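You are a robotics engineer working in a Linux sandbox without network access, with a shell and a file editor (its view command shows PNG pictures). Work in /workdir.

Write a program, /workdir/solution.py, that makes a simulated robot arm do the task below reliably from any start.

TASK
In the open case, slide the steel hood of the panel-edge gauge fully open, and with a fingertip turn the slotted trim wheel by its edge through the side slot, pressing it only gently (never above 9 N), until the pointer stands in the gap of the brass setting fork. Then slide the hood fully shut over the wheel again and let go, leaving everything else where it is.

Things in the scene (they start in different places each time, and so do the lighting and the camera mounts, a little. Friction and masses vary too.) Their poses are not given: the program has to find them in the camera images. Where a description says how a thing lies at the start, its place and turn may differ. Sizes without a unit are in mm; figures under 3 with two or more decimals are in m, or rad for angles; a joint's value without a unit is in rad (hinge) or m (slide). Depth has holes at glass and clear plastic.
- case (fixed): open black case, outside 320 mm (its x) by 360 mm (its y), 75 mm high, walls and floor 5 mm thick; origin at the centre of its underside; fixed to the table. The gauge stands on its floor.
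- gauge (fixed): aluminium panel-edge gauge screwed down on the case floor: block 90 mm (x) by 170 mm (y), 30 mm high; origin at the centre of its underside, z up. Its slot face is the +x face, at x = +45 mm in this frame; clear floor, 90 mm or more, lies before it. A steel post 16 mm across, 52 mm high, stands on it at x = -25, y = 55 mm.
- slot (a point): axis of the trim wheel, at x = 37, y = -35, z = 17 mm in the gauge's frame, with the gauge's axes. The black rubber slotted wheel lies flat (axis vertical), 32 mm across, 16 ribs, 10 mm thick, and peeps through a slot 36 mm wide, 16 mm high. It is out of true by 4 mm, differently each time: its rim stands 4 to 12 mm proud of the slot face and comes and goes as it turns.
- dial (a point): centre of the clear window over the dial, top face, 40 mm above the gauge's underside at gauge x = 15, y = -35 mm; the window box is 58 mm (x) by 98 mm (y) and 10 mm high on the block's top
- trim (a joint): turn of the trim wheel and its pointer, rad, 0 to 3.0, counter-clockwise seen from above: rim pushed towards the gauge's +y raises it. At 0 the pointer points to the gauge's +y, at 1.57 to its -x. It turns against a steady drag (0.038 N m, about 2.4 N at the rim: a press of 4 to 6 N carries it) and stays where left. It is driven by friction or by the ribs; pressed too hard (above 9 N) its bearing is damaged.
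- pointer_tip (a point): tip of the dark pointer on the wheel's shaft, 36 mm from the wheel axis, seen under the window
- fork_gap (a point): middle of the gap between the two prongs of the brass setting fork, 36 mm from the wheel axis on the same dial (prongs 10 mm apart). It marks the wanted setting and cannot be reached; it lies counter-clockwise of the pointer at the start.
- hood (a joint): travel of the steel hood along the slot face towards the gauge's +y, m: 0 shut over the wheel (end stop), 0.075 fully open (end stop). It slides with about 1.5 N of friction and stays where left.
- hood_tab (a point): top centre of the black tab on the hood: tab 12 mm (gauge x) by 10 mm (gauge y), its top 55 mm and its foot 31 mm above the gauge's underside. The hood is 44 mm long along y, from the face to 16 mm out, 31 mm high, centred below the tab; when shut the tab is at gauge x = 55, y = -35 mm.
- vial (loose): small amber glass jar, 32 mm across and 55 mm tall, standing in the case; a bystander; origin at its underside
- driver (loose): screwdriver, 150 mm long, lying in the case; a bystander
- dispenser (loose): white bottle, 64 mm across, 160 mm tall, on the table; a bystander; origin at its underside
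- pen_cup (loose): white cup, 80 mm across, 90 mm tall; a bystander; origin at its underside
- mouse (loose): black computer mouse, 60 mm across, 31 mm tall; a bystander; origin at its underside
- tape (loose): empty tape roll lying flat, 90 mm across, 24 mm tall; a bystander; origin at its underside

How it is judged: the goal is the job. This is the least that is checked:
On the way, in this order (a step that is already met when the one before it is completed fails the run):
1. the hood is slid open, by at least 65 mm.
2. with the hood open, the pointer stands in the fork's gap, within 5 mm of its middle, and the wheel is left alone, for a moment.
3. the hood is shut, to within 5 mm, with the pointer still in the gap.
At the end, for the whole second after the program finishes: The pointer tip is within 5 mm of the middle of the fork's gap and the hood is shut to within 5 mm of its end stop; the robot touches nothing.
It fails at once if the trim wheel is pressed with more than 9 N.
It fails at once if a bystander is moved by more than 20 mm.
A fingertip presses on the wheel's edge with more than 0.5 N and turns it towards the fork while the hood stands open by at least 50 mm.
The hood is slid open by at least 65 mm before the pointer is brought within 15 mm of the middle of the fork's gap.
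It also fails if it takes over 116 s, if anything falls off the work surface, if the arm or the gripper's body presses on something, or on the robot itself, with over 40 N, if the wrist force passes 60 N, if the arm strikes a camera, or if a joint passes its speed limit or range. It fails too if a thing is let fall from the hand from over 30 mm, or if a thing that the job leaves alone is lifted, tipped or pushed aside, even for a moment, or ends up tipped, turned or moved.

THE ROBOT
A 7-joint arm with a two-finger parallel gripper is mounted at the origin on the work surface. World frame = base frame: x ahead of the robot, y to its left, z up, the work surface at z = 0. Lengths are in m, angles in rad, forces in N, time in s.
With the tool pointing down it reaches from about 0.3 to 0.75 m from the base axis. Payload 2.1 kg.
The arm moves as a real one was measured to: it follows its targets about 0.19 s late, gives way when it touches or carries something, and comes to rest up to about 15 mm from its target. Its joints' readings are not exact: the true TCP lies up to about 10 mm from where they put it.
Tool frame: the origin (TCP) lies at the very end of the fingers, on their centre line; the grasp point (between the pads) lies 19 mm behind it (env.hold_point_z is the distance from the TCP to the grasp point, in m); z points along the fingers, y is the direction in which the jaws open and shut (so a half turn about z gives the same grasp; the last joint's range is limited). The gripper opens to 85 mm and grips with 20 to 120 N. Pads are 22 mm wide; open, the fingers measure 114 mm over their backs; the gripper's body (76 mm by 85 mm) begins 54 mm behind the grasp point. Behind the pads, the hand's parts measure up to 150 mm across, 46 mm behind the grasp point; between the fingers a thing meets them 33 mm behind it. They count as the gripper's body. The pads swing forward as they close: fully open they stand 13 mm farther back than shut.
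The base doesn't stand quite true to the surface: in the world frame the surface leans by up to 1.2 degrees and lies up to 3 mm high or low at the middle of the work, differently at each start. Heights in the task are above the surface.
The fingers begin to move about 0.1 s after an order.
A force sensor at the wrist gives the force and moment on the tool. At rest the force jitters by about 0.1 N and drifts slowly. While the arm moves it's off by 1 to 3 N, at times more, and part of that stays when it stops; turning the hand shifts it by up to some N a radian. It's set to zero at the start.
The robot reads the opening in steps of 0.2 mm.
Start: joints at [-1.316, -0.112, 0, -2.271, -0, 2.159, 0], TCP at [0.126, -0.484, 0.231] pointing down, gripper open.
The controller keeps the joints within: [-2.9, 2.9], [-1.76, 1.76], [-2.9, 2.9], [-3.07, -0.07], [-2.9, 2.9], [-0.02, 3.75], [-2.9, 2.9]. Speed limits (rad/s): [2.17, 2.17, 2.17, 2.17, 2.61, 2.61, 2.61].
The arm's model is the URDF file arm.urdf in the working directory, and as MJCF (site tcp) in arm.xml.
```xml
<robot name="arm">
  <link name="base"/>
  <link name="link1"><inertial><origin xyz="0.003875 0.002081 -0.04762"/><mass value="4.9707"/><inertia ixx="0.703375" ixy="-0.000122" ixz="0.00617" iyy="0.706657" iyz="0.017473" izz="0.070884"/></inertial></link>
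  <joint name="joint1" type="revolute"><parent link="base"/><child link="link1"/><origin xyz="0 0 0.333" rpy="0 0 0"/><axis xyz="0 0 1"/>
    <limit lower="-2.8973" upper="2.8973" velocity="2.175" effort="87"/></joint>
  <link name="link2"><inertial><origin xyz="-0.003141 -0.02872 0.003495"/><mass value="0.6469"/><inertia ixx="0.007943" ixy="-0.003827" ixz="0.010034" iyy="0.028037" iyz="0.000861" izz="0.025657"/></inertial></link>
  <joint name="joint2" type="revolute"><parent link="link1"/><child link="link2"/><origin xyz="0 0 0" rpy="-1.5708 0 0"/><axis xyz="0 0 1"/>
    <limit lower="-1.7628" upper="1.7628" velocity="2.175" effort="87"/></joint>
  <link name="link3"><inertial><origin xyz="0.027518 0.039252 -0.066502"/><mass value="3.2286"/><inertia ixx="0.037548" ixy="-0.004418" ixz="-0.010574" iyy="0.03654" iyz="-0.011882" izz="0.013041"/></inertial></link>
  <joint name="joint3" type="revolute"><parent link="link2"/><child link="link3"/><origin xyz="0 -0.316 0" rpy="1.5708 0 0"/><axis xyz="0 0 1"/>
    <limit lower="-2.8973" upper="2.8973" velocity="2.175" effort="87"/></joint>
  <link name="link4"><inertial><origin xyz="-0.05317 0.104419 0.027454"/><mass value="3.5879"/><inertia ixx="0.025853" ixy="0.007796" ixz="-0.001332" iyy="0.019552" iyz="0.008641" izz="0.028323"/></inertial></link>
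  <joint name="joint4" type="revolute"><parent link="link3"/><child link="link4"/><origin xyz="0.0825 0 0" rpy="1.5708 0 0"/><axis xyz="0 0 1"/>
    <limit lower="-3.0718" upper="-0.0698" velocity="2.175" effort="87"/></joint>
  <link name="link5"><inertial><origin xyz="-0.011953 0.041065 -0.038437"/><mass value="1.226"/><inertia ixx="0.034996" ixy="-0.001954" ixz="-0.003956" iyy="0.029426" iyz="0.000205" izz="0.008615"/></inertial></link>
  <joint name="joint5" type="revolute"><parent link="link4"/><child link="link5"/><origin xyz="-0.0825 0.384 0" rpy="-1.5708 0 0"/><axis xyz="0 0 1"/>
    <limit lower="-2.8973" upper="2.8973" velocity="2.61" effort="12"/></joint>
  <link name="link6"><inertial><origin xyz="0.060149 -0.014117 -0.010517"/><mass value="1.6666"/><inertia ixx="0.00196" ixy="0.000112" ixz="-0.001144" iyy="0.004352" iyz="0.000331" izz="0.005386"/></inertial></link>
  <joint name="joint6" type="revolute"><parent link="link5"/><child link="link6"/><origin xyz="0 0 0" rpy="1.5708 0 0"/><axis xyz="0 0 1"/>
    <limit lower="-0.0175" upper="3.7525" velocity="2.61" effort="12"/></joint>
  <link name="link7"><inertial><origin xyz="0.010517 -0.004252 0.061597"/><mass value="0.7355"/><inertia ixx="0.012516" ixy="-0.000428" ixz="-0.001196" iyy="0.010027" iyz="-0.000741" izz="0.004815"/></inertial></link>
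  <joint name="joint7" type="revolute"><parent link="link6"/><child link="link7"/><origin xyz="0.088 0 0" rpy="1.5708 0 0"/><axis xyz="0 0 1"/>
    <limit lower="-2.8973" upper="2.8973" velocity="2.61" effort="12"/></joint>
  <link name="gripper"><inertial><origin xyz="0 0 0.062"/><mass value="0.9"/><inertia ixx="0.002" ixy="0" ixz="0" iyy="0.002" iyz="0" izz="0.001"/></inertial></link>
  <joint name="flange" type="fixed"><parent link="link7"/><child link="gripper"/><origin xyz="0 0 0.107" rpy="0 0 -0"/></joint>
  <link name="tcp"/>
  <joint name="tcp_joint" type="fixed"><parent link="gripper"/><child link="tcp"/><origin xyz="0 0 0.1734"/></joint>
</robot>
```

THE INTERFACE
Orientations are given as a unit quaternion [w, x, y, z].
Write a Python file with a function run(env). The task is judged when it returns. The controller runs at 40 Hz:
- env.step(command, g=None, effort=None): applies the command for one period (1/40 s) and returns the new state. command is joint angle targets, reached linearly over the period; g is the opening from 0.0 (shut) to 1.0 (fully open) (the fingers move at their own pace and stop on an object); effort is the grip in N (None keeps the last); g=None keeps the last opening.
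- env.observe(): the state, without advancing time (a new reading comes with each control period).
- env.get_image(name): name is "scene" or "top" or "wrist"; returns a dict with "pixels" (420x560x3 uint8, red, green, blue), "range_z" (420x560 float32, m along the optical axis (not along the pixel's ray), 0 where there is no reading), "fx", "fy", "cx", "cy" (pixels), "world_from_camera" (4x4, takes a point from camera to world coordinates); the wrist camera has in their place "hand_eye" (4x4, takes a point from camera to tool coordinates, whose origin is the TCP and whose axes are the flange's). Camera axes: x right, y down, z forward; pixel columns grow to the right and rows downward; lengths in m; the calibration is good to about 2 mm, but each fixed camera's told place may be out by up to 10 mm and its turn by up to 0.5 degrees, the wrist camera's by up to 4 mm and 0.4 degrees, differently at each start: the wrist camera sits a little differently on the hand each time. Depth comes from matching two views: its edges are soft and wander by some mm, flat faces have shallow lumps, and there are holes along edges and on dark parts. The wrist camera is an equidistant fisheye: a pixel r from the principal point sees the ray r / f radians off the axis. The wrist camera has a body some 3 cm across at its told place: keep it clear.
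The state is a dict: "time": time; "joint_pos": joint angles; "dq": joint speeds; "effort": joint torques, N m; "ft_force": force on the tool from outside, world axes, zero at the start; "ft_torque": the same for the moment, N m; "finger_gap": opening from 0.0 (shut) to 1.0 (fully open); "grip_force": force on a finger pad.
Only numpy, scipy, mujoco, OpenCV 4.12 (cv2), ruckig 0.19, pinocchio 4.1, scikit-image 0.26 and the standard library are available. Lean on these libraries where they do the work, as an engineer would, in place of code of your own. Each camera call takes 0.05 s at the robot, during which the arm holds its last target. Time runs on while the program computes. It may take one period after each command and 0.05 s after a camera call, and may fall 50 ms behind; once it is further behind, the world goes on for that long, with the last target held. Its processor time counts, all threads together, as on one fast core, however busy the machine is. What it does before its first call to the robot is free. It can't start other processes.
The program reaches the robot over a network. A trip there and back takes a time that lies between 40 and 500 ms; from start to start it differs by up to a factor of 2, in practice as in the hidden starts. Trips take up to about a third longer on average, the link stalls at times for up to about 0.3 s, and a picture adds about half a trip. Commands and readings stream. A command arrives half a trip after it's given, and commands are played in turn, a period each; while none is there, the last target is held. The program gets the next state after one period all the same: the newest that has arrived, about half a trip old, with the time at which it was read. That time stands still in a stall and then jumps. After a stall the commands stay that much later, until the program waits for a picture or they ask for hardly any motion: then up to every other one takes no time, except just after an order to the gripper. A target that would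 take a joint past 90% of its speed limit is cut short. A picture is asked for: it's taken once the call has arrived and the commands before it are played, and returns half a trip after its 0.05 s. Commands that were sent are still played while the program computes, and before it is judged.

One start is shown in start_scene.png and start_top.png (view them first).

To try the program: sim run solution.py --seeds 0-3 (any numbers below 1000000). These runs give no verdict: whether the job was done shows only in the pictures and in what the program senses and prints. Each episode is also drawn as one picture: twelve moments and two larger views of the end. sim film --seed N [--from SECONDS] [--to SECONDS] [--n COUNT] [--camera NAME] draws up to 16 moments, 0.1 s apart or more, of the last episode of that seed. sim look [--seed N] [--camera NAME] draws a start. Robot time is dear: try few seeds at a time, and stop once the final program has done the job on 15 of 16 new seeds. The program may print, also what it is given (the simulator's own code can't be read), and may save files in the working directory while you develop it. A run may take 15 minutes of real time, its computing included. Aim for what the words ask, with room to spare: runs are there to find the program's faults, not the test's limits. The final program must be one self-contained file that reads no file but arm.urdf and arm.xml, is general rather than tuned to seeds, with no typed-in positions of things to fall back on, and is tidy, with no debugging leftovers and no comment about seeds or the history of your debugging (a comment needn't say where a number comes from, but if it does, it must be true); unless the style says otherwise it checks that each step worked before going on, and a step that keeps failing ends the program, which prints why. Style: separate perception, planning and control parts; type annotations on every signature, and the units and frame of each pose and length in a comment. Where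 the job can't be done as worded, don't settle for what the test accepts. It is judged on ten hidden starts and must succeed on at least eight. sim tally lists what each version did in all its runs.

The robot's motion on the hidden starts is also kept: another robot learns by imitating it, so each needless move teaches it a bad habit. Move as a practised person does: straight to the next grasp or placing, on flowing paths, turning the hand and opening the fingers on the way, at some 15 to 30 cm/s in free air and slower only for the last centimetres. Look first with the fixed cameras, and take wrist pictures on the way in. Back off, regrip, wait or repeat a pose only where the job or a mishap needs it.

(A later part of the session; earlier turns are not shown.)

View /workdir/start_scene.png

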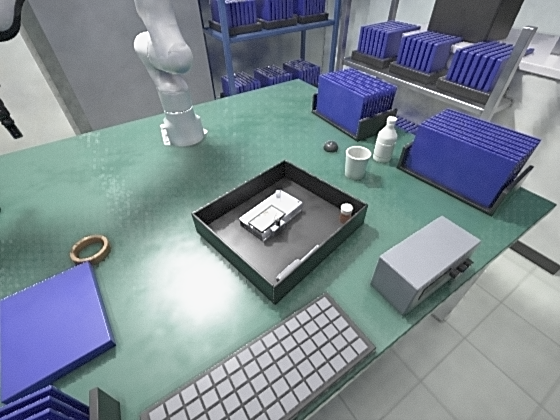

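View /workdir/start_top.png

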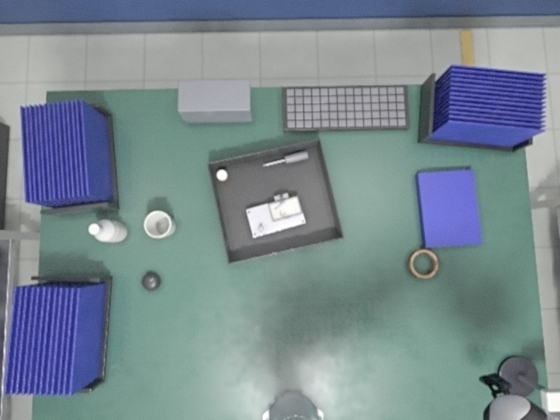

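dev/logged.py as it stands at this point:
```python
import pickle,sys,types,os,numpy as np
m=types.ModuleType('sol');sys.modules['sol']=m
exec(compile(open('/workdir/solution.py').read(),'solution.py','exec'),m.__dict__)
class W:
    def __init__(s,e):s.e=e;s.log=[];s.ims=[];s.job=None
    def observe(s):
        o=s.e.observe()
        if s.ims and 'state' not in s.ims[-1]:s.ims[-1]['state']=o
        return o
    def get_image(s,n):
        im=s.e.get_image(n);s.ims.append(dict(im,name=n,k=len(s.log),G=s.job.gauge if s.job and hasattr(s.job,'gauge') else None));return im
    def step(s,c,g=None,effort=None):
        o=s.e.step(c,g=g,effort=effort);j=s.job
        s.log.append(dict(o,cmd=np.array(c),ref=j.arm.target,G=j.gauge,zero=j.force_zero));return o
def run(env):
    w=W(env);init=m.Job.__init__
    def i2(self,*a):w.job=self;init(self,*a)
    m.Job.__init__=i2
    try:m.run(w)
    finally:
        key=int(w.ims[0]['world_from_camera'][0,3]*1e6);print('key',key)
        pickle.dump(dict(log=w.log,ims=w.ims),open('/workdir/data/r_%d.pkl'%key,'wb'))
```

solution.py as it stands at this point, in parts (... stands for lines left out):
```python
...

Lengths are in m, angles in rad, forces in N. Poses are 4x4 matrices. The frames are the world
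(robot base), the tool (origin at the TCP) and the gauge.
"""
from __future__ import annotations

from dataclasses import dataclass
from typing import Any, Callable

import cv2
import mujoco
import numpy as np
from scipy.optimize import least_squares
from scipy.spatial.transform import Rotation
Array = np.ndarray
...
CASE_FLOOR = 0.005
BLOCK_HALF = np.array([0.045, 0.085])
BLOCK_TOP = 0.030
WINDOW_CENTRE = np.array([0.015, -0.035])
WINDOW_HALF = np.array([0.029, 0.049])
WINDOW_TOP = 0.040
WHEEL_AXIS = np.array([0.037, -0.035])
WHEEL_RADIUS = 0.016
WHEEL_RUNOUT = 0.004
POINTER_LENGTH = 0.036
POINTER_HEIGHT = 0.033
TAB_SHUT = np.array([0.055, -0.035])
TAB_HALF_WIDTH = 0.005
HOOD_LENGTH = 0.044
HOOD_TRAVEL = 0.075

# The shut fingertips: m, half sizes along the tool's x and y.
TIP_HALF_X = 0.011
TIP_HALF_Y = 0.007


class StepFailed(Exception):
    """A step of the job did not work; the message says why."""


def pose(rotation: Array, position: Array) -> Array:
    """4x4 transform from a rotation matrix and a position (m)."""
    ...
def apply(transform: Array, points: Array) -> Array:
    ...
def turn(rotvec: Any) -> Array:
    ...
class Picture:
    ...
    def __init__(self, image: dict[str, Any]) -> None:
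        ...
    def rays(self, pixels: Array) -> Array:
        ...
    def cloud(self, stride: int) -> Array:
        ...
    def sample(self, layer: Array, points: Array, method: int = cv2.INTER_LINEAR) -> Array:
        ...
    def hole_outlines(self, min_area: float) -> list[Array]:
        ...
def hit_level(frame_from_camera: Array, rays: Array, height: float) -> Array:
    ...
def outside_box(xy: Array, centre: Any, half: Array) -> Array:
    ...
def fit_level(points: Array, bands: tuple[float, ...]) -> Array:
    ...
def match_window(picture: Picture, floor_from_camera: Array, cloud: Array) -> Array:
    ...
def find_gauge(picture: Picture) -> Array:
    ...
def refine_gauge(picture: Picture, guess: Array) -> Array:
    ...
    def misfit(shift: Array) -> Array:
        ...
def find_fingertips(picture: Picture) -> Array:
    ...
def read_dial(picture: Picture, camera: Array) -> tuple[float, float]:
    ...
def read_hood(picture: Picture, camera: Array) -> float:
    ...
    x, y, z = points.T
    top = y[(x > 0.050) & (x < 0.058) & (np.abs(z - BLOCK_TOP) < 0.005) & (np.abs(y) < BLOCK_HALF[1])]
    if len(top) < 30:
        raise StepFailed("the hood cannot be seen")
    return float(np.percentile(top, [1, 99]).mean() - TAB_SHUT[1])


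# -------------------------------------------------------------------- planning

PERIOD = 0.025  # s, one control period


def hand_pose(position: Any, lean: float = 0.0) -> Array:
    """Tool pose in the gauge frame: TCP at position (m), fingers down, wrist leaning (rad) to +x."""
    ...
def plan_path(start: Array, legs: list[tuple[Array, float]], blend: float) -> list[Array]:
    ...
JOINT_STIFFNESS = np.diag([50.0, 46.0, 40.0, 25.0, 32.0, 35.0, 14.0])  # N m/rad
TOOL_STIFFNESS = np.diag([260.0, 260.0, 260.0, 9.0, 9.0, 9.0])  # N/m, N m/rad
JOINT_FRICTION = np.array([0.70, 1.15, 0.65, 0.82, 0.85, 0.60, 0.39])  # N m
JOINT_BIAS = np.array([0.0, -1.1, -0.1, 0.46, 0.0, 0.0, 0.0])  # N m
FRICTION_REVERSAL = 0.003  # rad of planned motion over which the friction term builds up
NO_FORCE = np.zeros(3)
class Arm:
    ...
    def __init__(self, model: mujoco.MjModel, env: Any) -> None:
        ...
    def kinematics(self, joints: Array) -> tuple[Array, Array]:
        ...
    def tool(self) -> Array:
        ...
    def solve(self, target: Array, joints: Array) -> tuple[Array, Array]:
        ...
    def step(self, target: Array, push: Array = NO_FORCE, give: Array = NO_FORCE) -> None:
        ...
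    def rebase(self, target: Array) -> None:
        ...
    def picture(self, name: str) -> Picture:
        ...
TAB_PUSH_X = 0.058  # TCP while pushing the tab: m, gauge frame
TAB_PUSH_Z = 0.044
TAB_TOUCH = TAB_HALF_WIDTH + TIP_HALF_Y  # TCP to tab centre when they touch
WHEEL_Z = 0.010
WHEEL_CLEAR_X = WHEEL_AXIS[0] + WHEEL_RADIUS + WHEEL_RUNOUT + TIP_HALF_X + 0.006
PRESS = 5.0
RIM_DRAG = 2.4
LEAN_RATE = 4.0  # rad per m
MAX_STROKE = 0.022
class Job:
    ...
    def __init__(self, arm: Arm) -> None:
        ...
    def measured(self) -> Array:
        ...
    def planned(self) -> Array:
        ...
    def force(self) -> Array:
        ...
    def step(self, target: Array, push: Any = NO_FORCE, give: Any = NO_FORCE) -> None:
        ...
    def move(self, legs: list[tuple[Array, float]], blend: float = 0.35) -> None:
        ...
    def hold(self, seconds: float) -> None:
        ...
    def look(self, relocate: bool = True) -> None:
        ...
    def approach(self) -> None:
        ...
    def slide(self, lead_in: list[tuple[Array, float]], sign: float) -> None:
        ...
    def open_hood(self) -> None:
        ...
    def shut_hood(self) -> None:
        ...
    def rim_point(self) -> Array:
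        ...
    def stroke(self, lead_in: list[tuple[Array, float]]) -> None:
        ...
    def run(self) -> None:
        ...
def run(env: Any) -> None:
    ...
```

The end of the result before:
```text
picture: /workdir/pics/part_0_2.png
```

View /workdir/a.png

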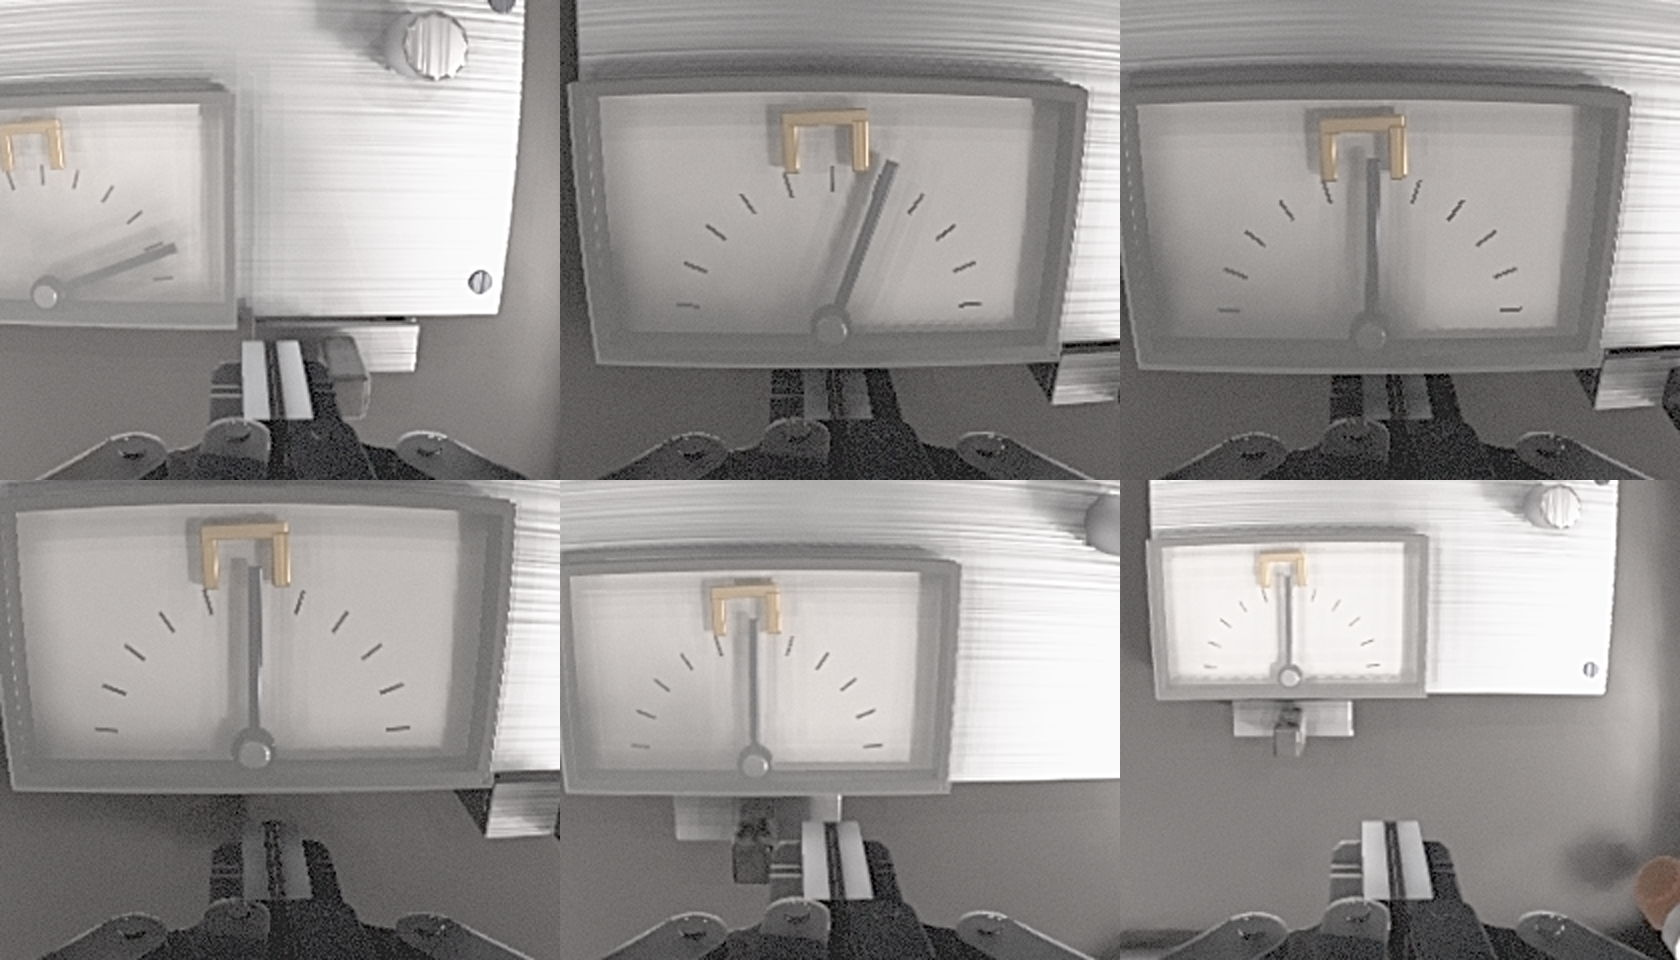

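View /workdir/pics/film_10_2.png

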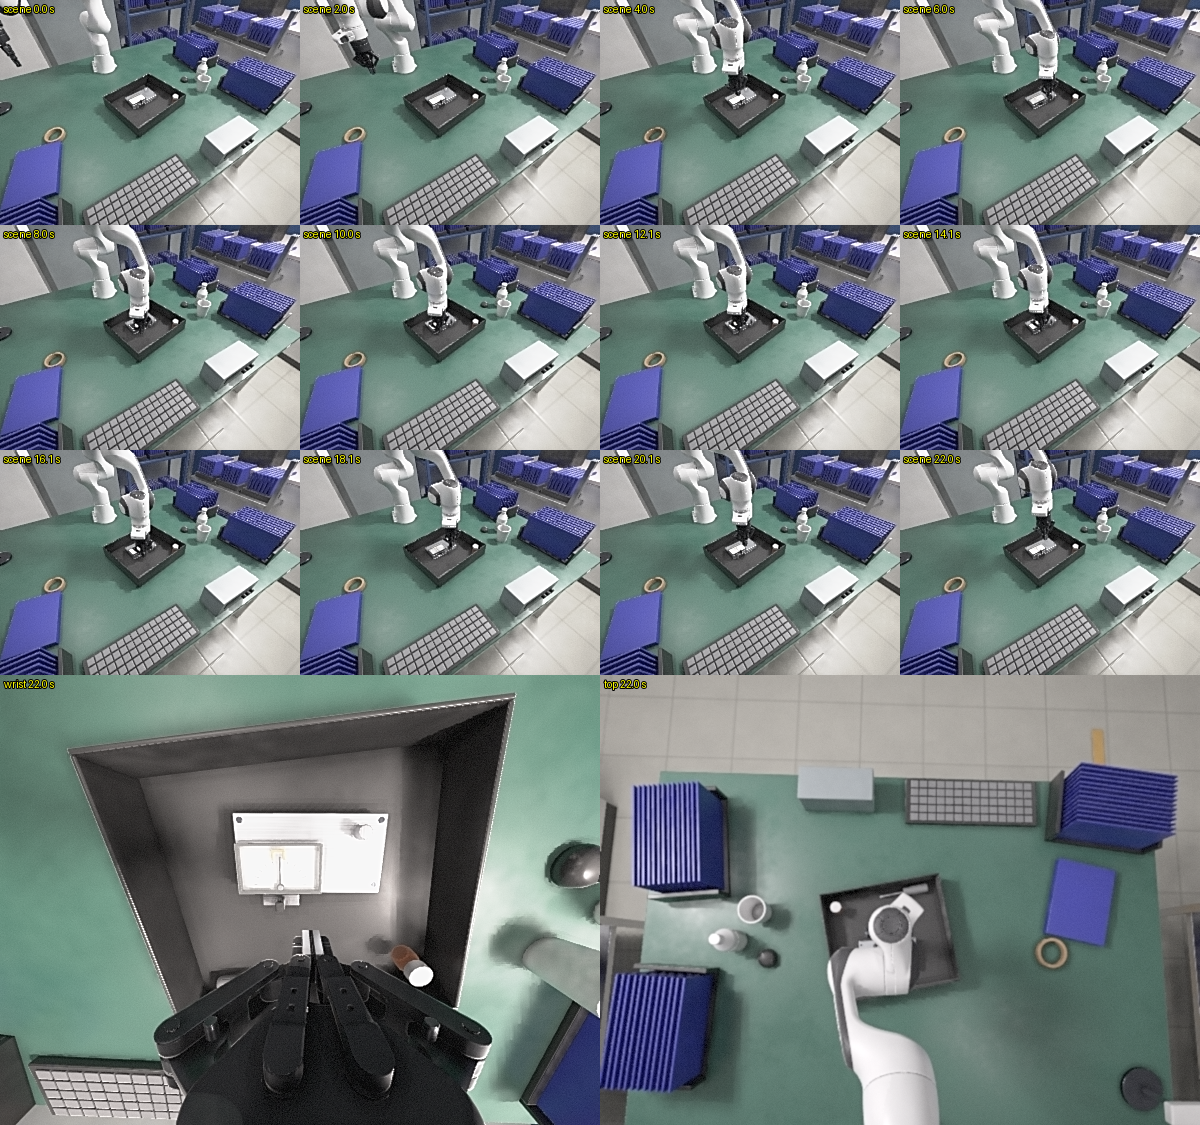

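```bash
cd /workdir; python - <<'E'
s=open('solution.py').read()
s=s[:s.index("# -------------------------------------------------------------------- planning")]
s=s.replace("from typing import Any, Callable","from typing import Any")
s=s.replace("""TIP_HALF_Y = 0.007
""","""TIP_HALF_Y = 0.007
TIP_BACK_HALF_Y = 0.013  # over the plates behind the pads
""")
s=s.replace("WHEEL_RUNOUT = 0.004\n","WHEEL_RUNOUT = 0.004\nWHEEL_DRAG = 0.038  # N m\n").replace("HOOD_LENGTH = 0.044\n","")
s+='''@dataclass
class Sighting:
    """What one wrist picture tells."""

    gauge: Array  # pose in the world frame, as the joint readings place it
    to_turn: float  # rad from the pointer to the fork's gap, counter-clockwise
    hood: float  # travel, m


def sight(picture: Picture, tool: Array, gauge_guess: Array) -> Sighting:
    """Read the gauge from a wrist picture. The tool's pose and the guess are in the world frame."""
    seen_from = tool @ picture.mount
    camera = refine_gauge(picture, np.linalg.inv(gauge_guess) @ seen_from)
    pointer, fork = read_dial(picture, camera)
    return Sighting(seen_from @ np.linalg.inv(camera), fork - pointer, read_hood(picture, camera))


# -------------------------------------------------------------------- planning
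# Tool poses and TCP positions (m) here are in the gauge frame.

Leg = tuple[Array, float]  # a tool pose to pass and the speed (m/s) on the way to it

PERIOD = 0.025  # s, one control period
TAB_X, TAB_Z = 0.059, 0.044  # TCP while it pushes the tab
TAB_REACH = TAB_HALF_WIDTH + TIP_BACK_HALF_Y  # from the TCP to the tab's centre when they touch
OVERDRIVE = 0.009  # past the hood's end stop; the arm's give turns this into about 4 N
WHEEL_Z = 0.010  # TCP while the pads' edges lie on the wheel
RIM_X = WHEEL_AXIS[0] + WHEEL_RADIUS + WHEEL_RUNOUT + TIP_HALF_X  # TCP on the rim at its proudest
STANDOFF_X = RIM_X + 0.006
STROKE_BEFORE, STROKE_AFTER = 0.009, 0.015  # how far a stroke may reach before and past the axis
LEAN_RATE = 4.0  # rad that the hand rolls per m of stroke


def hand_pose(x: float, y: float, z: float, lean: float = 0.0) -> Array:
    """Tool pose with the fingers down, the camera over the dial and the wrist leaning (rad) to +x."""
    return pose(turn([0.0, lean, 0.0]) @ np.diag([1.0, -1.0, -1.0]), np.array([x, y, z]))


def plan_path(start: Array, legs: list[Leg], blend: float) -> list[Array]:
    """Tool poses, one a period, along straight legs whose corners are rounded over blend (s)."""
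    poses = [start] + [goal for goal, _ in legs]
    knots = np.array([[*p[:3, 3], *Rotation.from_matrix(p[:3, :3] @ start[:3, :3].T).as_rotvec()]
                      for p in poses])
    lengths = np.linalg.norm(np.diff(knots[:, :3], axis=0), axis=1)
    times = np.cumsum([0.0, *(lengths / [speed for _, speed in legs] + 1e-6)])
    window = np.hanning(round(blend / PERIOD) + 2)
    ticks = np.arange(-len(window), times[-1] / PERIOD + len(window)) * PERIOD
    smooth = [np.convolve(np.interp(ticks, times, k), window / window.sum(), "valid") for k in knots.T]
    return [pose(turn(row[3:]) @ start[:3, :3], row[:3]) for row in np.transpose(smooth)[3:-1]]


def legs_to_gauge(start: Array) -> list[Leg]:
    """High over the table, then down into the case to a view of the gauge from beside the tab."""
    view = hand_pose(TAB_X, TAB_SHUT[1] - TAB_REACH - 0.014, 0.100)
    back = start[:2, 3] - view[:2, 3]
    x, y = view[:2, 3] + 0.13 * back / np.linalg.norm(back)
    return [(hand_pose(x, y, 0.190), 0.29), (view, 0.22)]


def legs_sliding_hood(start: Array, hood: float, goal: float) -> list[Leg]:
    """Get behind the tab and push the hood from its travel (m) against the end stop at goal (m)."""
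    sign = 1.0 if goal > 0.0 else -1.0
    touch, stop = TAB_SHUT[1] + np.array([hood, goal]) - sign * TAB_REACH
    behind = touch - sign * 0.009
    if start[2, 3] < TAB_Z:  # from the wheel: up and round the front of the tab
        legs = [(hand_pose(0.080, start[1, 3] + 0.015, TAB_Z), 0.16),
                (hand_pose(0.081, behind, TAB_Z), 0.18)]
    else:
        legs = [(hand_pose(TAB_X, behind, max(TAB_Z + 0.025, start[2, 3] - 0.025)), 0.15)]
    return legs + [(hand_pose(TAB_X, behind, TAB_Z), 0.12),
                   (hand_pose(TAB_X, touch + sign * 0.002, TAB_Z), 0.06),
                   (hand_pose(TAB_X, stop - sign * 0.003, TAB_Z), 0.12),
                   (hand_pose(TAB_X, stop + sign * OVERDRIVE, TAB_Z), 0.04)]


def legs_to_wheel(start: Array, to_turn: float) -> list[Leg]:
    """To the stand-off before the wheel from which a stroke of to_turn (rad) begins."""
    span = min(abs(to_turn) * WHEEL_RADIUS, STROKE_BEFORE + STROKE_AFTER)
    y = WHEEL_AXIS[1] - np.sign(to_turn) * min(span / 2, STROKE_BEFORE)
    legs = [(hand_pose(STANDOFF_X, y, WHEEL_Z, LEAN_RATE * span / 2), 0.12)]
    if start[2, 3] > BLOCK_TOP:  # from the tab: clear of the open hood before going down
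        legs.insert(0, (hand_pose(0.070, WHEEL_AXIS[1] + 0.025, TAB_Z - 0.003), 0.16))
    return legs


def legs_leaving(start: Array) -> list[Leg]:
    """Off the tab and up out of the case."""
    y = start[1, 3] + OVERDRIVE + 0.006
    return [(hand_pose(TAB_X, y, TAB_Z + 0.002), 0.08), (hand_pose(TAB_X, y, 0.110), 0.18)]


def wheel_force(contact: Array, load: float, drive: float) -> Array:
    """Force (N, gauge frame) on the wheel at a contact (x, y in m from its axis).

    drive, -1 to 1, is the share of the drag to overcome, counter-clockwise. The press towards the
    axis is sized so that the whole force at full drive comes to load (N).
    """
    radius = np.linalg.norm(contact)
    x, y = contact / radius
    along = WHEEL_DRAG / radius
    press = np.sqrt(max(load**2 - along**2, 1.0))
    return press * np.array([-x, -y, 0.0]) + drive * along * np.array([-y, x, 0.0])


# --------------------------------------------------------------------- control

# The arm acts as a spring with dry friction in its joints. Values fitted to its logged torques.
JOINT_STIFFNESS = np.diag([50.0, 46.0, 40.0, 25.0, 32.0, 35.0, 14.0])  # N m/rad
TOOL_STIFFNESS = np.diag([260.0, 260.0, 260.0, 9.0, 9.0, 9.0])  # N/m, N m/rad
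JOINT_FRICTION = np.array([0.70, 1.15, 0.65, 0.82, 0.85, 0.60, 0.39])  # N m
JOINT_BIAS = np.array([0.0, -1.1, -0.1, 0.46, 0.0, 0.0, 0.0])  # N m
FRICTION_REVERSAL = 0.003  # rad of planned motion over which the friction term builds up
TIP_STIFFNESS = 400.0  # N/m, of the whole arm at the fingertips
FLEX = 0.00035  # m/N by which the fingertips give without the joint readings showing it
ZERO = np.zeros(3)


class Arm:
    """Streams tool poses as joint targets, allowing for the arm's give and friction.

    Poses, forces (N) and shifts (m) are in the work frame, whose pose in the world is `frame`.
    """

    def __init__(self, model: mujoco.MjModel, env: Any) -> None:
        self.env, self.model, self.data = env, model, mujoco.MjData(model)
        self.frame = np.eye(4)
        self.state = env.observe()
        self.joints = self.state["joint_pos"].copy()  # as planned, rad
        self.sliding = np.zeros(7)  # -1 to 1: which way each joint's friction is being overcome
        self.force_zero = np.zeros(3)  # N, world frame
        self.unheard = 0  # periods since the last new reading

    def kinematics(self, joints: Array) -> tuple[Array, Array]:
        """Tool pose and 6x7 Jacobian, both in the world frame, at joint angles (rad)."""
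        self.data.qpos[:] = joints
        mujoco.mj_kinematics(self.model, self.data)
        mujoco.mj_comPos(self.model, self.data)
        jacobian = np.zeros((6, 7))
        mujoco.mj_jacSite(self.model, self.data, jacobian[:3], jacobian[3:], 0)
        return pose(self.data.site_xmat[0].reshape(3, 3), self.data.site_xpos[0]), jacobian

    def solve(self, target: Array) -> tuple[Array, Array]:
        """Joint angles (rad) for a tool pose near the planned one, joint 3 held; and the Jacobian."""
        goal, joints, free = self.frame @ target, self.joints.copy(), [0, 1, 3, 4, 5, 6]
        for _ in range(3):
            tool, jacobian = self.kinematics(joints)
            twist = Rotation.from_matrix(goal[:3, :3] @ tool[:3, :3].T).as_rotvec()
            joints[free] += np.linalg.solve(jacobian[:, free], np.r_[goal[:3, 3] - tool[:3, 3], twist])
        return joints, jacobian

    def planned(self) -> Array:
        """The tool pose last asked for."""
        return np.linalg.inv(self.frame) @ self.kinematics(self.joints)[0]

    def measured(self) -> Array:
        """The tool pose by the newest joint readings."""
        return np.linalg.inv(self.frame) @ self.kinematics(self.state["joint_pos"])[0]

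    def velocity(self) -> Array:
        """The TCP's velocity (m/s) by the newest joint readings."""
        return self.kinematics(self.state["joint_pos"])[1][:3] @ self.state["dq"] @ self.frame[:3, :3]

    def force(self) -> Array:
        """The force on the tool from outside."""
        return (self.state["ft_force"] - self.force_zero) @ self.frame[:3, :3]

    def stalled(self) -> bool:
        """Whether the link has stopped bringing readings."""
        return self.unheard >= 3

    def step(self, target: Array, push: Array = ZERO, give: Array = ZERO) -> None:
        """One period towards a tool pose, fingers shut, pushing with a force and giving by a shift."""
        joints, jacobian = self.solve(target)
        self.sliding = np.clip(self.sliding + (joints - self.joints) / FRICTION_REVERSAL, -1.0, 1.0)
        self.joints = joints
        if give.any():
            joints, jacobian = self.solve(pose(target[:3, :3], target[:3, 3] + give))
        torque = JOINT_FRICTION * self.sliding + JOINT_BIAS + jacobian[:3].T @ self.frame[:3, :3] @ push
        stiffness = JOINT_STIFFNESS + jacobian.T @ TOOL_STIFFNESS @ jacobian
        state = self.env.step(joints + np.linalg.solve(stiffness, torque), g=0.0, effort=20.0)
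        self.unheard = 0 if state["time"] > self.state["time"] else self.unheard + 1
        self.state = state

    def restate(self, target: Array) -> None:
        """Take a tool pose as the planned one, without counting the change as motion."""
        self.joints = self.solve(target)[0]

    def move(self, legs: list[Leg], blend: float = 0.35, settle: float = 0.0) -> None:
        """Follow legs with corners rounded over blend (s), then stay for settle (s)."""
        path = plan_path(self.planned(), legs, blend)
        for target in path + [path[-1]] * round(settle / PERIOD):
            self.step(target)

    def picture(self, name: str) -> Picture:
        """Take a picture and bring the readings up to its moment."""
        image = self.env.get_image(name)
        self.state = self.env.observe()
        return Picture(image)


class Stroke:
    """One contact of the fingertips with the wheel: touch, roll along the rim, lift off.

    The hand also rolls slowly about the fingertips. That keeps the arm's joints sliding, so it
    yields to the untrue rim as a spring would, where stuck joints would let the press build up.
    Positions (m) and forces (N) are in the gauge frame.
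    """

    TOUCH_SPEED = 0.011  # m/s
    TOUCH_FORCE = 1.1  # N
    DELAY = 0.35  # s from an order to the reading that shows its effect
    MAX_FORCE = 7.5  # N at which the stroke is broken off

    def __init__(self, arm: Arm, load: float) -> None:
        self.arm, self.load = arm, load  # load: N, size of the whole force on the wheel
        start = arm.planned()
        self.x, self.y = start[:2, 3]  # planned TCP
        self.lean = float(np.arcsin(-start[0, 2]))  # rad
        self.give = 0.0  # m along x that the plan has yielded to the rim
        self.trim = 0.0  # N added to the load by force feedback
        self.share = 0.0  # 0 to 1 of the press that is applied
        self.drive = 0.0  # -1 to 1 of the wheel's drag that is applied
        self.felt = np.zeros(3)  # smoothed force on the tool
        self.pressed_for = 0.0  # s

    def target(self) -> Array:
        """The planned tool pose."""
        return hand_pose(self.x, self.y, WHEEL_Z, self.lean)

    def pads(self) -> Array:
        """Middle of the pads' edges at the wheel's height: x, y in m from the wheel's axis."""
        point = apply(self.arm.measured(), np.array([-TIP_HALF_X, 0.0, -0.007]))
        return (point + FLEX * self.felt)[:2] - WHEEL_AXIS

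    def contact(self) -> Array:
        """Where the pads likely bear on the wheel: x, y in m from its axis."""
        x, y = self.pads()
        return np.array([np.clip(x, 0.010, 0.021), np.clip(0.0, y - TIP_HALF_Y, y + TIP_HALF_Y)])

    def touch(self) -> None:
        """Zero the force sensor on the way in and stop at the first touch of the rim."""
        free_air = []
        while len(free_air) < 10 or self.felt[0] < self.TOUCH_FORCE:
            if self.x < RIM_X - 2 * WHEEL_RUNOUT - 0.016:
                raise StepFailed("the fingertips did not meet the wheel")
            if not self.arm.stalled():
                self.x -= PERIOD * self.TOUCH_SPEED * (2.0 if self.x > RIM_X + 0.002 else 1.0)
            self.arm.step(self.target())
            if len(free_air) < 10 or self.arm.measured()[0, 3] > RIM_X + 0.003:
                free_air.append(self.arm.state["ft_force"])
                self.arm.force_zero = np.mean(free_air, axis=0)
            self.felt += 0.4 * (self.arm.force() - self.felt)
        reached = self.arm.measured()[0, 3]
        self.share = min(TIP_STIFFNESS * (reached - self.x) / self.load, 1.0)
        self.x = reached
        self.arm.restate(self.target())

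    def step(self, speed: float, drive: float) -> None:
        """One period of pressing, moving along y at speed (m/s) and easing the drive to a value."""
        contact = self.contact()
        if not self.arm.stalled():
            self.felt += 0.3 * (self.arm.force() - self.felt)
            self.pressed_for += PERIOD
            self.share = min(self.share + 2.0 * PERIOD, 1.0)
            self.drive += np.clip(drive - self.drive, -5.0 * PERIOD, 5.0 * PERIOD)
            error = self.load - np.linalg.norm(self.felt)
            if error < 0.0:
                self.trim = max(self.trim + 1.5 * error * PERIOD, -2.5)
            elif self.pressed_for > 0.8:
                self.trim = min(self.trim + 0.6 * error * PERIOD, 2.0)
            self.y += speed * PERIOD
            self.x -= speed * PERIOD * contact[1] / contact[0]
            self.lean -= LEAN_RATE * abs(speed) * PERIOD
            self.give += 0.3 * (self.arm.measured()[0, 3] - self.x - self.give)
        push = self.share * wheel_force(contact, self.load + self.trim, self.drive)
        self.arm.step(self.target(), push, np.array([self.give, 0.0, 0.0]))

    def roll(self, angle: float, speed: float) -> bool:
        """Turn the wheel by an angle (rad) reckoned from the fingertips' travel at speed (m/s).

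        Returns False if the stroke ran out of room or the force grew too high first.
        """
        sign, turned, last, pace, velocity = np.sign(angle), 0.0, self.pads()[1], 0.0, 0.0
        for tick in range(round((3.0 + 2 * abs(angle) * WHEEL_RADIUS / speed) / PERIOD)):
            pace = min(pace + 0.025 * PERIOD, speed)
            self.step(sign * pace, sign)
            (x, y), lever = self.pads(), self.contact()[0]
            turned, last = turned + sign * (y - last) / lever, y
            velocity += 0.3 * (sign * self.arm.velocity()[1] - velocity)
            if turned + self.DELAY * max(velocity, 0.0) / lever >= abs(angle):
                self.reckoned = turned
                return True
            self.reckoned = turned
            out_of_room = sign * y + self.DELAY * velocity > STROKE_AFTER or (sign * y > 0.0 and x < 0.010)
            if out_of_room or np.linalg.norm(self.felt) > self.MAX_FORCE:
                break
        return False

    def rest(self) -> None:
        """Stop driving the wheel but keep pressing."""
        while abs(self.drive) > 0.25:
            self.step(0.0, 0.0)

    def lift_off(self) -> None:
        """Let the press go without dragging the wheel, and back away from the rim."""
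        push = self.share * wheel_force(self.contact(), self.load + self.trim, self.drive)
        self.x, self.y = self.x + self.give, self.arm.measured()[1, 3]
        self.arm.restate(self.target())
        for share in np.linspace(1.0, 0.0, 6):
            self.arm.step(self.target(), share * push)
        self.arm.move([(hand_pose(max(STANDOFF_X, self.x + 0.008), self.y, WHEEL_Z, self.lean), 0.06)], blend=0.2)


# ------------------------------------------------------------------------ task

ATTEMPTS = 3
STROKES = 5
LOAD = 5.3  # N, the whole force on the wheel
AIM = 0.04  # rad between pointer and gap at which the turning stops (1.4 mm at the tip)
ACCEPT = 0.09  # rad that may remain at the end (3.2 mm)
SHORT = 0.22  # rad short of the gap at which the dial is read again
HOOD_SLACK = 0.004  # m from an end stop


class Job:
    """The steps of the task, each checked with the wrist camera. The arm works in the gauge frame."""

    def __init__(self, arm: Arm) -> None:
        self.arm = arm
        arm.frame = find_gauge(arm.picture("top"))
        self.mount_error: Array | None = None  # m, tool frame

    def look(self, relocate: bool = True) -> Sighting:
        """Read the gauge with the wrist camera and, if asked, move the work frame onto it."""
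        for attempt in range(ATTEMPTS):
            picture = self.arm.picture("wrist")
            try:
                if self.mount_error is None:
                    self.mount_error = find_fingertips(picture)
                tool = self.arm.frame @ self.arm.measured() @ pose(np.eye(3), -self.mount_error)
                seen = sight(picture, tool, self.arm.frame)
                break
            except StepFailed:
                if attempt == ATTEMPTS - 1:
                    raise
        if relocate:
            self.arm.frame = seen.gauge
        return seen

    def slide_hood(self, seen: Sighting, goal: float) -> Sighting:
        """Push the hood to the end stop at goal (m), go on to where the next step starts and check."""
        for _ in range(ATTEMPTS):
            self.arm.move(legs_sliding_hood(self.arm.planned(), seen.hood, goal), settle=0.15)
            start = self.arm.planned()
            onward = legs_to_wheel(start, seen.to_turn) if goal > 0.0 else legs_leaving(start)
            self.arm.move(onward, settle=0.15)
            seen = self.look()
            if abs(seen.hood - goal) < HOOD_SLACK:
                return seen
        raise StepFailed(f"the hood stays {abs(seen.hood - goal) * 1000:.0f} mm from its end stop")

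    def stroke(self, seen: Sighting) -> Sighting:
        """Turn the pointer as near to the gap as one contact allows."""
        stroke = Stroke(self.arm, LOAD)
        stroke.touch()
        try:
            for _ in range(6):
                far = abs(seen.to_turn) > 1.6 * SHORT
                if far:
                    can_go_on = stroke.roll(seen.to_turn - np.sign(seen.to_turn) * SHORT, 0.007)
                else:
                    can_go_on = stroke.roll(seen.to_turn, 0.003)
                if not (far and can_go_on):
                    stroke.rest()
                seen = self.look(relocate=False)
                if abs(seen.to_turn) < AIM or not can_go_on:
                    break
        finally:
            stroke.lift_off()
        return seen

    def set_pointer(self, seen: Sighting) -> Sighting:
        """Stroke the wheel until the pointer stands in the gap."""
        for _ in range(STROKES):
            seen = self.stroke(seen)
            if abs(seen.to_turn) < 1.5 * AIM:
                return seen
            self.arm.move(legs_to_wheel(self.arm.planned(), seen.to_turn))
        raise StepFailed(f"the pointer stays {abs(seen.to_turn):.2f} rad from the fork's gap")

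    def run(self) -> Sighting:
        """Do the whole task and return the last look at the gauge."""
        self.arm.move(legs_to_gauge(self.arm.planned()), blend=0.7, settle=0.15)
        seen = self.look()
        for _ in range(2):
            seen = self.slide_hood(seen, HOOD_TRAVEL)
            seen = self.set_pointer(seen)
            seen = self.slide_hood(seen, 0.0)
            if abs(seen.to_turn) < ACCEPT:
                return seen
        raise StepFailed("the pointer does not stay in the fork's gap")


def run(env: Any) -> None:
    """Do the task, or print why it had to be given up."""
    try:
        seen = Job(Arm(mujoco.MjModel.from_xml_path("arm.xml"), env)).run()
        print(f"Done: pointer {abs(seen.to_turn) * POINTER_LENGTH * 1000:.1f} mm from the gap's middle, "
              f"hood {abs(seen.hood) * 1000:.1f} mm from shut.")
    except StepFailed as reason:
        print(f"Stopped: {reason}.")
'''
open('solution.py','w').write(s)
E
cat > dev/logged.py <<'E'
import pickle,sys,types,os,numpy as np
m=types.ModuleType('sol');sys.modules['sol']=m
exec(compile(open('/workdir/solution.py').read(),'solution.py','exec'),m.__dict__)
class W:
    def __init__(s,e):s.e=e;s.log=[];s.ims=[];s.job=None;s.tag=''
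    def observe(s):
        o=s.e.observe()
        if s.ims and 'state' not in s.ims[-1]:s.ims[-1]['state']=o
        return o
    def get_image(s,n):
        im=s.e.get_image(n);s.ims.append(dict(im,name=n,k=len(s.log),G=s.job.arm.frame,zero=s.job.arm.force_zero));return im
    def step(s,c,g=None,effort=None):
        o=s.e.step(c,g=g,effort=effort);a=s.job.arm
        s.log.append(dict(o,cmd=np.array(c),ref=a.kinematics(a.joints)[0],G=a.frame,zero=a.force_zero,tag=s.tag));return o
def run(env):
    w=W(env);init=m.Job.__init__;look=m.Job.look;roll=m.Stroke.roll;touch=m.Stroke.touch;lift=m.Stroke.lift_off
    R=lambda a:np.round(np.array(a)*1e3,1)
    def i2(self,*a):w.job=self;init(self,*a)
    def l2(self,relocate=True):
        old=self.arm.frame;s=look(self,relocate);p=np.array([.05,-.035,.02]);w.ims[-1]['seen']=s.__dict__;w.ims[-1]['mount']=self.mount_error
        print('t=%.1f turn %.3f hood %.1f'%(self.arm.state['time'],s.to_turn,s.hood*1e3),'at',R(self.arm.measured()[:3,3]),'shift',R(m.apply(np.linalg.inv(old)@s.gauge,p)-p),'F',np.round(self.arm.force(),1),R(self.mount_error) if len(w.ims)==2 else'');return s
    def r2(self,a,v):
        r=roll(self,a,v);print('  roll %.3f'%a,r,'pads',R(self.pads()),'trim %.1f'%self.trim);return r
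    def t2(self):
        w.tag='wheel';w.k0=len(w.log);touch(self);print('  touch t=%.1f'%self.arm.state['time'],R(self.pads()),'share %.2f'%self.share)
    def f2(self):
        lift(self);w.tag='';F=np.array([np.linalg.norm(l['ft_force']-w.log[-1]['zero']) for l in w.log[w.k0:]]);print('  peak wheel %.1f'%np.convolve(F,np.ones(3)/3).max())
    m.Job.__init__=i2;m.Job.look=l2;m.Stroke.roll=r2;m.Stroke.touch=t2;m.Stroke.lift_off=f2
    if 'patch' in globals():patch(m,w)
    try:m.run(w)
    finally:
        key=int(w.ims[0]['world_from_camera'][0,3]*1e6);G=w.job.arm.frame;print('key',key,'gauge',np.round(G[:2,3],2),'yaw %.2f'%np.arctan2(G[1,0],G[0,0]))
        pickle.dump(dict(log=w.log,ims=w.ims),open('/workdir/data/r_%d.pkl'%key,'wb'))
E
sim run dev/logged.py --seeds 0-3
```

```text
seed 0: ran (24.22 s, 0.12 s of it while the program computed)
  peaks (forces smoothed over 0.04 s; joint_speed as a share of its limit): {'wrist_N': 8.75, 'joint_speed': 0.29}
  printed:
    t=4.4 turn 0.947 hood 2.2 at [ 61.  -58.5  90.9] shift [ -0.5 -10.7   6.3] F [-8.5 -3.3 -0.4] [ 1.5 -0.2  0. ]
    t=7.9 turn 0.944 hood 75.2 at [ 74.3 -51.2  10.1] shift [-0.9  3.9 -1.8] F [-8.1 -3.1 -0.3] 
      touch t=10.2 [  7.1 -14.6] share 0.60
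      roll 0.724 True pads [  9.  -10.6] trim -0.7
    t=11.9 turn 0.377 hood 38.6 at [ 58.1 -39.9   9.9] shift [-1.   2.3  1. ] F [ 2.2 -5.5 -0.3] 
      roll 0.157 True pads [11.  -6.3] trim -0.9
    t=12.5 turn 0.230 hood 38.9 at [ 58.3 -39.2   9.9] shift [-1.4  1.3  1.1] F [ 2.6 -4.2 -0.2] 
      roll 0.230 True pads [11.2 -4.8] trim -0.7
    t=14.6 turn -0.045 hood 41.2 at [ 59.3 -34.8   9.7] shift [-1.4  1.2  1.2] F [ 2.3 -1.3  0.1] 
      roll -0.045 True pads [11.9 -0.2] trim 0.2
    t=15.7 turn -0.013 hood 40.1 at [ 58.9 -37.4   9.7] shift [-1.5  1.3  1. ] F [3.5 1.9 0.4] 
      peak wheel 6.7
    t=19.7 turn -0.014 hood 18.6 at [ 65.   -9.4 113.2] shift [-0.8 -2.8  6.6] F [ 0.1  0.2 -0.3] 
    t=22.8 turn -0.013 hood -0.0 at [ 61.3  -9.3 120.6] shift [ 0.5 -0.4 -3.8] F [ 0.1 -0.2 -0.5] 
    Done: pointer 0.5 mm from the gap's middle, hood 0.0 mm from shut.
    key 502913 gauge [0.62 0.07] yaw 0.11
seed 1: ran (30.22 s, 0.07 s of it while the program computed)
  peaks (forces smoothed over 0.04 s; joint_speed as a share of its limit): {'wrist_N': 10.4, 'joint_speed': 0.33}
  printed:
    t=4.3 turn 1.471 hood 0.1 at [ 46.6 -49.1  87.2] shift [ 12.9 -19.9  10.7] F [ 1.9  5.7 -0.1] [1.9 4.  0. ]
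    t=8.0 turn 1.489 hood 74.7 at [ 78.1 -51.4   9.6] shift [-2.5  2.2 -0.6] F [2.3 5.4 0.3] 
      touch t=10.2 [ 10.  -16.3] share 0.67
      roll 1.269 False pads [ 11.  -15.9] trim -0.3
    t=11.5 turn 0.997 hood 37.5 at [ 60.4 -43.6  11.8] shift [-1.1  1.  -0.2] F [ 4.9 -4.2 -2.8] 
      peak wheel 10.1
      touch t=13.9 [16.5 -8.3] share 0.54
      roll 0.777 True pads [15.8  2. ] trim 0.4
    t=16.3 turn 0.156 hood 44.1 at [ 61.7 -27.6  10.8] shift [-1.3  3.4  0.1] F [ 3.4 -1.8  0.9] 
      roll 0.156 True pads [14.6  8.4] trim 1.0
    t=18.5 turn -0.133 hood 46.1 at [ 61.2 -25.4  11. ] shift [-0.5  1.8  0.1] F [ 4.4 -1.6  1.2] 
      roll -0.133 True pads [14.5  8.6] trim 1.2
    t=20.4 turn 0.052 hood 44.0 at [ 61.8 -29.   10.9] shift [-0.6  1.9  0. ] F [4.6 1.5 0.9] 
      roll 0.052 True pads [14.9  6.4] trim 1.4
    t=21.6 turn -0.032 hood 45.3 at [ 61.5 -27.   11. ] shift [-0.6  2.1  0. ] F [ 5.2 -1.9  1.4] 
      peak wheel 5.7
    t=25.7 turn -0.029 hood 18.9 at [ 63.5  -9.7 114. ] shift [ 0.5 -2.4  4.7] F [-0.2 -0.2 -0.4] 
    t=28.8 turn -0.030 hood -0.4 at [ 62.8 -11.4 121.1] shift [ 0.1  0.  -3.5] F [ 0.3 -0.1 -0.7] 
    Done: pointer 1.1 mm from the gap's middle, hood 0.4 mm from shut.
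    key 500223 gauge [0.52 0.13] yaw 0.09
seed 2: ran (53.26 s, 0.07 s of it while the program computed)
  peaks (forces smoothed over 0.04 s; joint_speed as a share of its limit): {'wrist_N': 7.02, 'joint_speed': 0.31}
  printed:
    t=3.9 turn 1.251 hood 1.6 at [ 63.3 -60.3  95.6] shift [-4.7 -7.8  2.1] F [-0.4  2.2  0.5] [3.1 0.8 0. ]
    t=7.3 turn 1.247 hood 75.5 at [ 75.1 -49.6   9.8] shift [-0.5  2.7 -1.2] F [-1.   2.4 -0.4] 
      touch t=9.1 [ 11. -14.] share 0.44
      roll 1.027 True pads [14.3 -3.5] trim -1.3
    t=11.9 turn 0.461 hood 42.8 at [ 61.1 -32.   11. ] shift [-0.8  3.2  1. ] F [ 2.7 -2.9  1.2] 
      roll 0.241 True pads [13.6  3.7] trim -0.9
    t=12.9 turn 1.668 hood 44.5 at [ 60.7 -28.6  11. ] shift [-0.2  2.2  1. ] F [ 2.8 -2.9  1.3] 
      roll 1.448 False pads [12.  13.7] trim -0.2
    t=15.4 turn 1.668 hood 49.2 at [ 58.4 -19.5  11.7] shift [0.5 2.3 1.2] F [3.4 0.6 1.4] 
      peak wheel 6.4
      touch t=18.3 [12.  -9.9] share 0.50
      roll 1.448 True pads [14.5  6.6] trim -0.3
    t=21.9 turn 1.693 hood 47.0 at [ 59.8 -23.4  10.3] shift [0.  1.8 1.1] F [ 3.  -3.3  1.2] 
      roll 1.473 False pads [12.8 11.9] trim -0.8
    t=24.1 turn 1.686 hood 50.5 at [ 58.3 -16.6  10. ] shift [0.5 2.5 1.2] F [3.2 0.9 0.6] 
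      peak wheel 6.4
      touch t=27.1 [ 13.7 -10.1] share 0.61
      roll 1.466 True pads [13.6  8. ] trim -0.3
    t=30.6 turn 1.695 hood 47.1 at [ 59.8 -23.5  10. ] shift [-0.   1.8  1.1] F [ 2.6 -2.7  0.6] 
      roll 1.475 False pads [12.8 11.8] trim -0.7
    t=33.2 turn 1.686 hood 57.6 at [ 58.4 -16.1  10. ] shift [0.6 2.3 1.2] F [2.8 0.3 0. ] 
      peak wheel 6.6
      touch t=35.9 [ 13.8 -10.6] share 0.45
      roll 1.466 True pads [14.4  6.7] trim -0.5
    t=39.5 turn 1.695 hood 47.2 at [ 59.8 -23.5   9.9] shift [-0.   1.8  1.1] F [ 2.5 -3.2  0.4] 
      roll 1.475 False pads [12.7 11.9] trim -0.9
    t=41.8 turn 1.687 hood 58.6 at [ 58.4 -16.2   9.9] shift [0.6 2.4 1.2] F [ 2.8  0.1 -0.5] 
      peak wheel 6.8
      touch t=44.8 [ 13.6 -10.7] share 0.61
      roll 1.467 True pads [14.3  6.8] trim -0.2
    t=48.4 turn 1.693 hood 46.9 at [ 59.8 -23.6  10. ] shift [-0.   1.8  1.1] F [ 2.9 -3.1  0.4] 
      roll 1.473 False pads [12.8 12. ] trim -0.7
    t=50.6 turn 1.684 hood 50.9 at [ 58.4 -16.2   9.9] shift [0.7 2.3 1.2] F [ 2.8  0.4 -0.3] 
      peak wheel 6.8
    Stopped: the pointer stays 1.68 rad from the fork's gap.
    key 490668 gauge [0.49 0.05] yaw 0.12
seed 3: ran (47.84 s, 0.07 s of it while the program computed)
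  peaks (forces smoothed over 0.04 s; joint_speed as a share of its limit): {'wrist_N': 6.69, 'joint_speed': 0.28}
  printed:
    t=3.6 turn -1.443 hood 0.7 at [ 57.6 -60.8  97.8] shift [ 2.1 -5.1 -0.7] F [-2.1  0.2 -0. ] [-0.5  1.3  0. ]
    t=7.0 turn 1.481 hood 75.3 at [ 72.1 -30.    9. ] shift [ 2.   3.3 -0.8] F [-2.2 -0.2 -0.6] 
      touch t=8.3 [15.9  3.1] share 0.50
      roll 1.261 False pads [14.6 11.2] trim 0.6
    t=10.6 turn 1.768 hood 47.8 at [ 60.4 -21.3  10.1] shift [-2.2  1.6  1.1] F [4.1 1.3 0.7] 
      peak wheel 4.6
      touch t=13.6 [10.7 -9.5] share 0.59
      roll 1.548 True pads [10.7  3.6] trim 0.6
    t=17.0 turn 1.765 hood 44.6 at [ 58.  -28.4  10.4] shift [-2.1  2.8  0.8] F [ 3.1 -3.9  1.2] 
      roll 1.545 False pads [10.1 14. ] trim 0.6
    t=19.6 turn 1.762 hood 57.5 at [ 56.4 -19.5  11.4] shift [-1.4  2.8  1.1] F [ 3.7 -0.3  1. ] 
      peak wheel 5.5
      touch t=22.7 [10.6 -9.7] share 0.57
      roll 1.542 True pads [12.   5.1] trim 0.3
    t=26.3 turn 1.764 hood 46.0 at [ 58.4 -25.4   9.3] shift [-2.   2.5  0.9] F [ 3.  -3.8  0.2] 
      roll 1.544 False pads [11.3 10.7] trim -0.0
    t=28.0 turn 1.773 hood 49.2 at [ 56.2 -17.5   8.2] shift [-1.5  2.6  1.2] F [ 3.9  1.2 -0.8] 
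      peak wheel 6.3
      touch t=31.1 [10.2 -9.7] share 0.52
      roll 1.553 True pads [12.3  4.7] trim 0.2
    t=34.6 turn 1.768 hood 45.2 at [ 58.4 -25.8   9.2] shift [-2.   2.6  0.9] F [ 3.1 -4.  -0.1] 
      roll 1.548 False pads [11.1 11.3] trim 0.2
    t=36.2 turn 1.765 hood 62.0 at [ 56.1 -19.2   8.3] shift [-1.6  2.6  1.1] F [ 3.5  1.8 -1. ] 
      peak wheel 6.0
      touch t=39.4 [ 10.2 -10. ] share 0.58
      roll 1.545 True pads [11.8 -4. ] trim -0.3
    t=41.5 turn 1.769 hood 43.5 at [ 59.  -30.4   8.5] shift [-2.4  1.9  0.8] F [ 2.5 -2.3 -0.4] 
      roll 1.549 False pads [11.2 11.4] trim -0.1
    t=45.1 turn 1.773 hood 49.5 at [ 56.5 -17.6   8.4] shift [-1.4  2.9  1.2] F [ 3.4  0.4 -1.7] 
      peak wheel 6.5
    Stopped: the pointer stays 1.77 rad from the fork's gap.
    key 483248 gauge [ 0.56 -0.17] yaw 0.14
seed 0 drawn, picture: /workdir/pics/film_14_0.png
seed 1 drawn, picture: /workdir/pics/film_14_1.png
seed 2 drawn, picture: /workdir/pics/film_14_2.png
seed 3 drawn, picture: /workdir/pics/film_14_3.png
4 run
```

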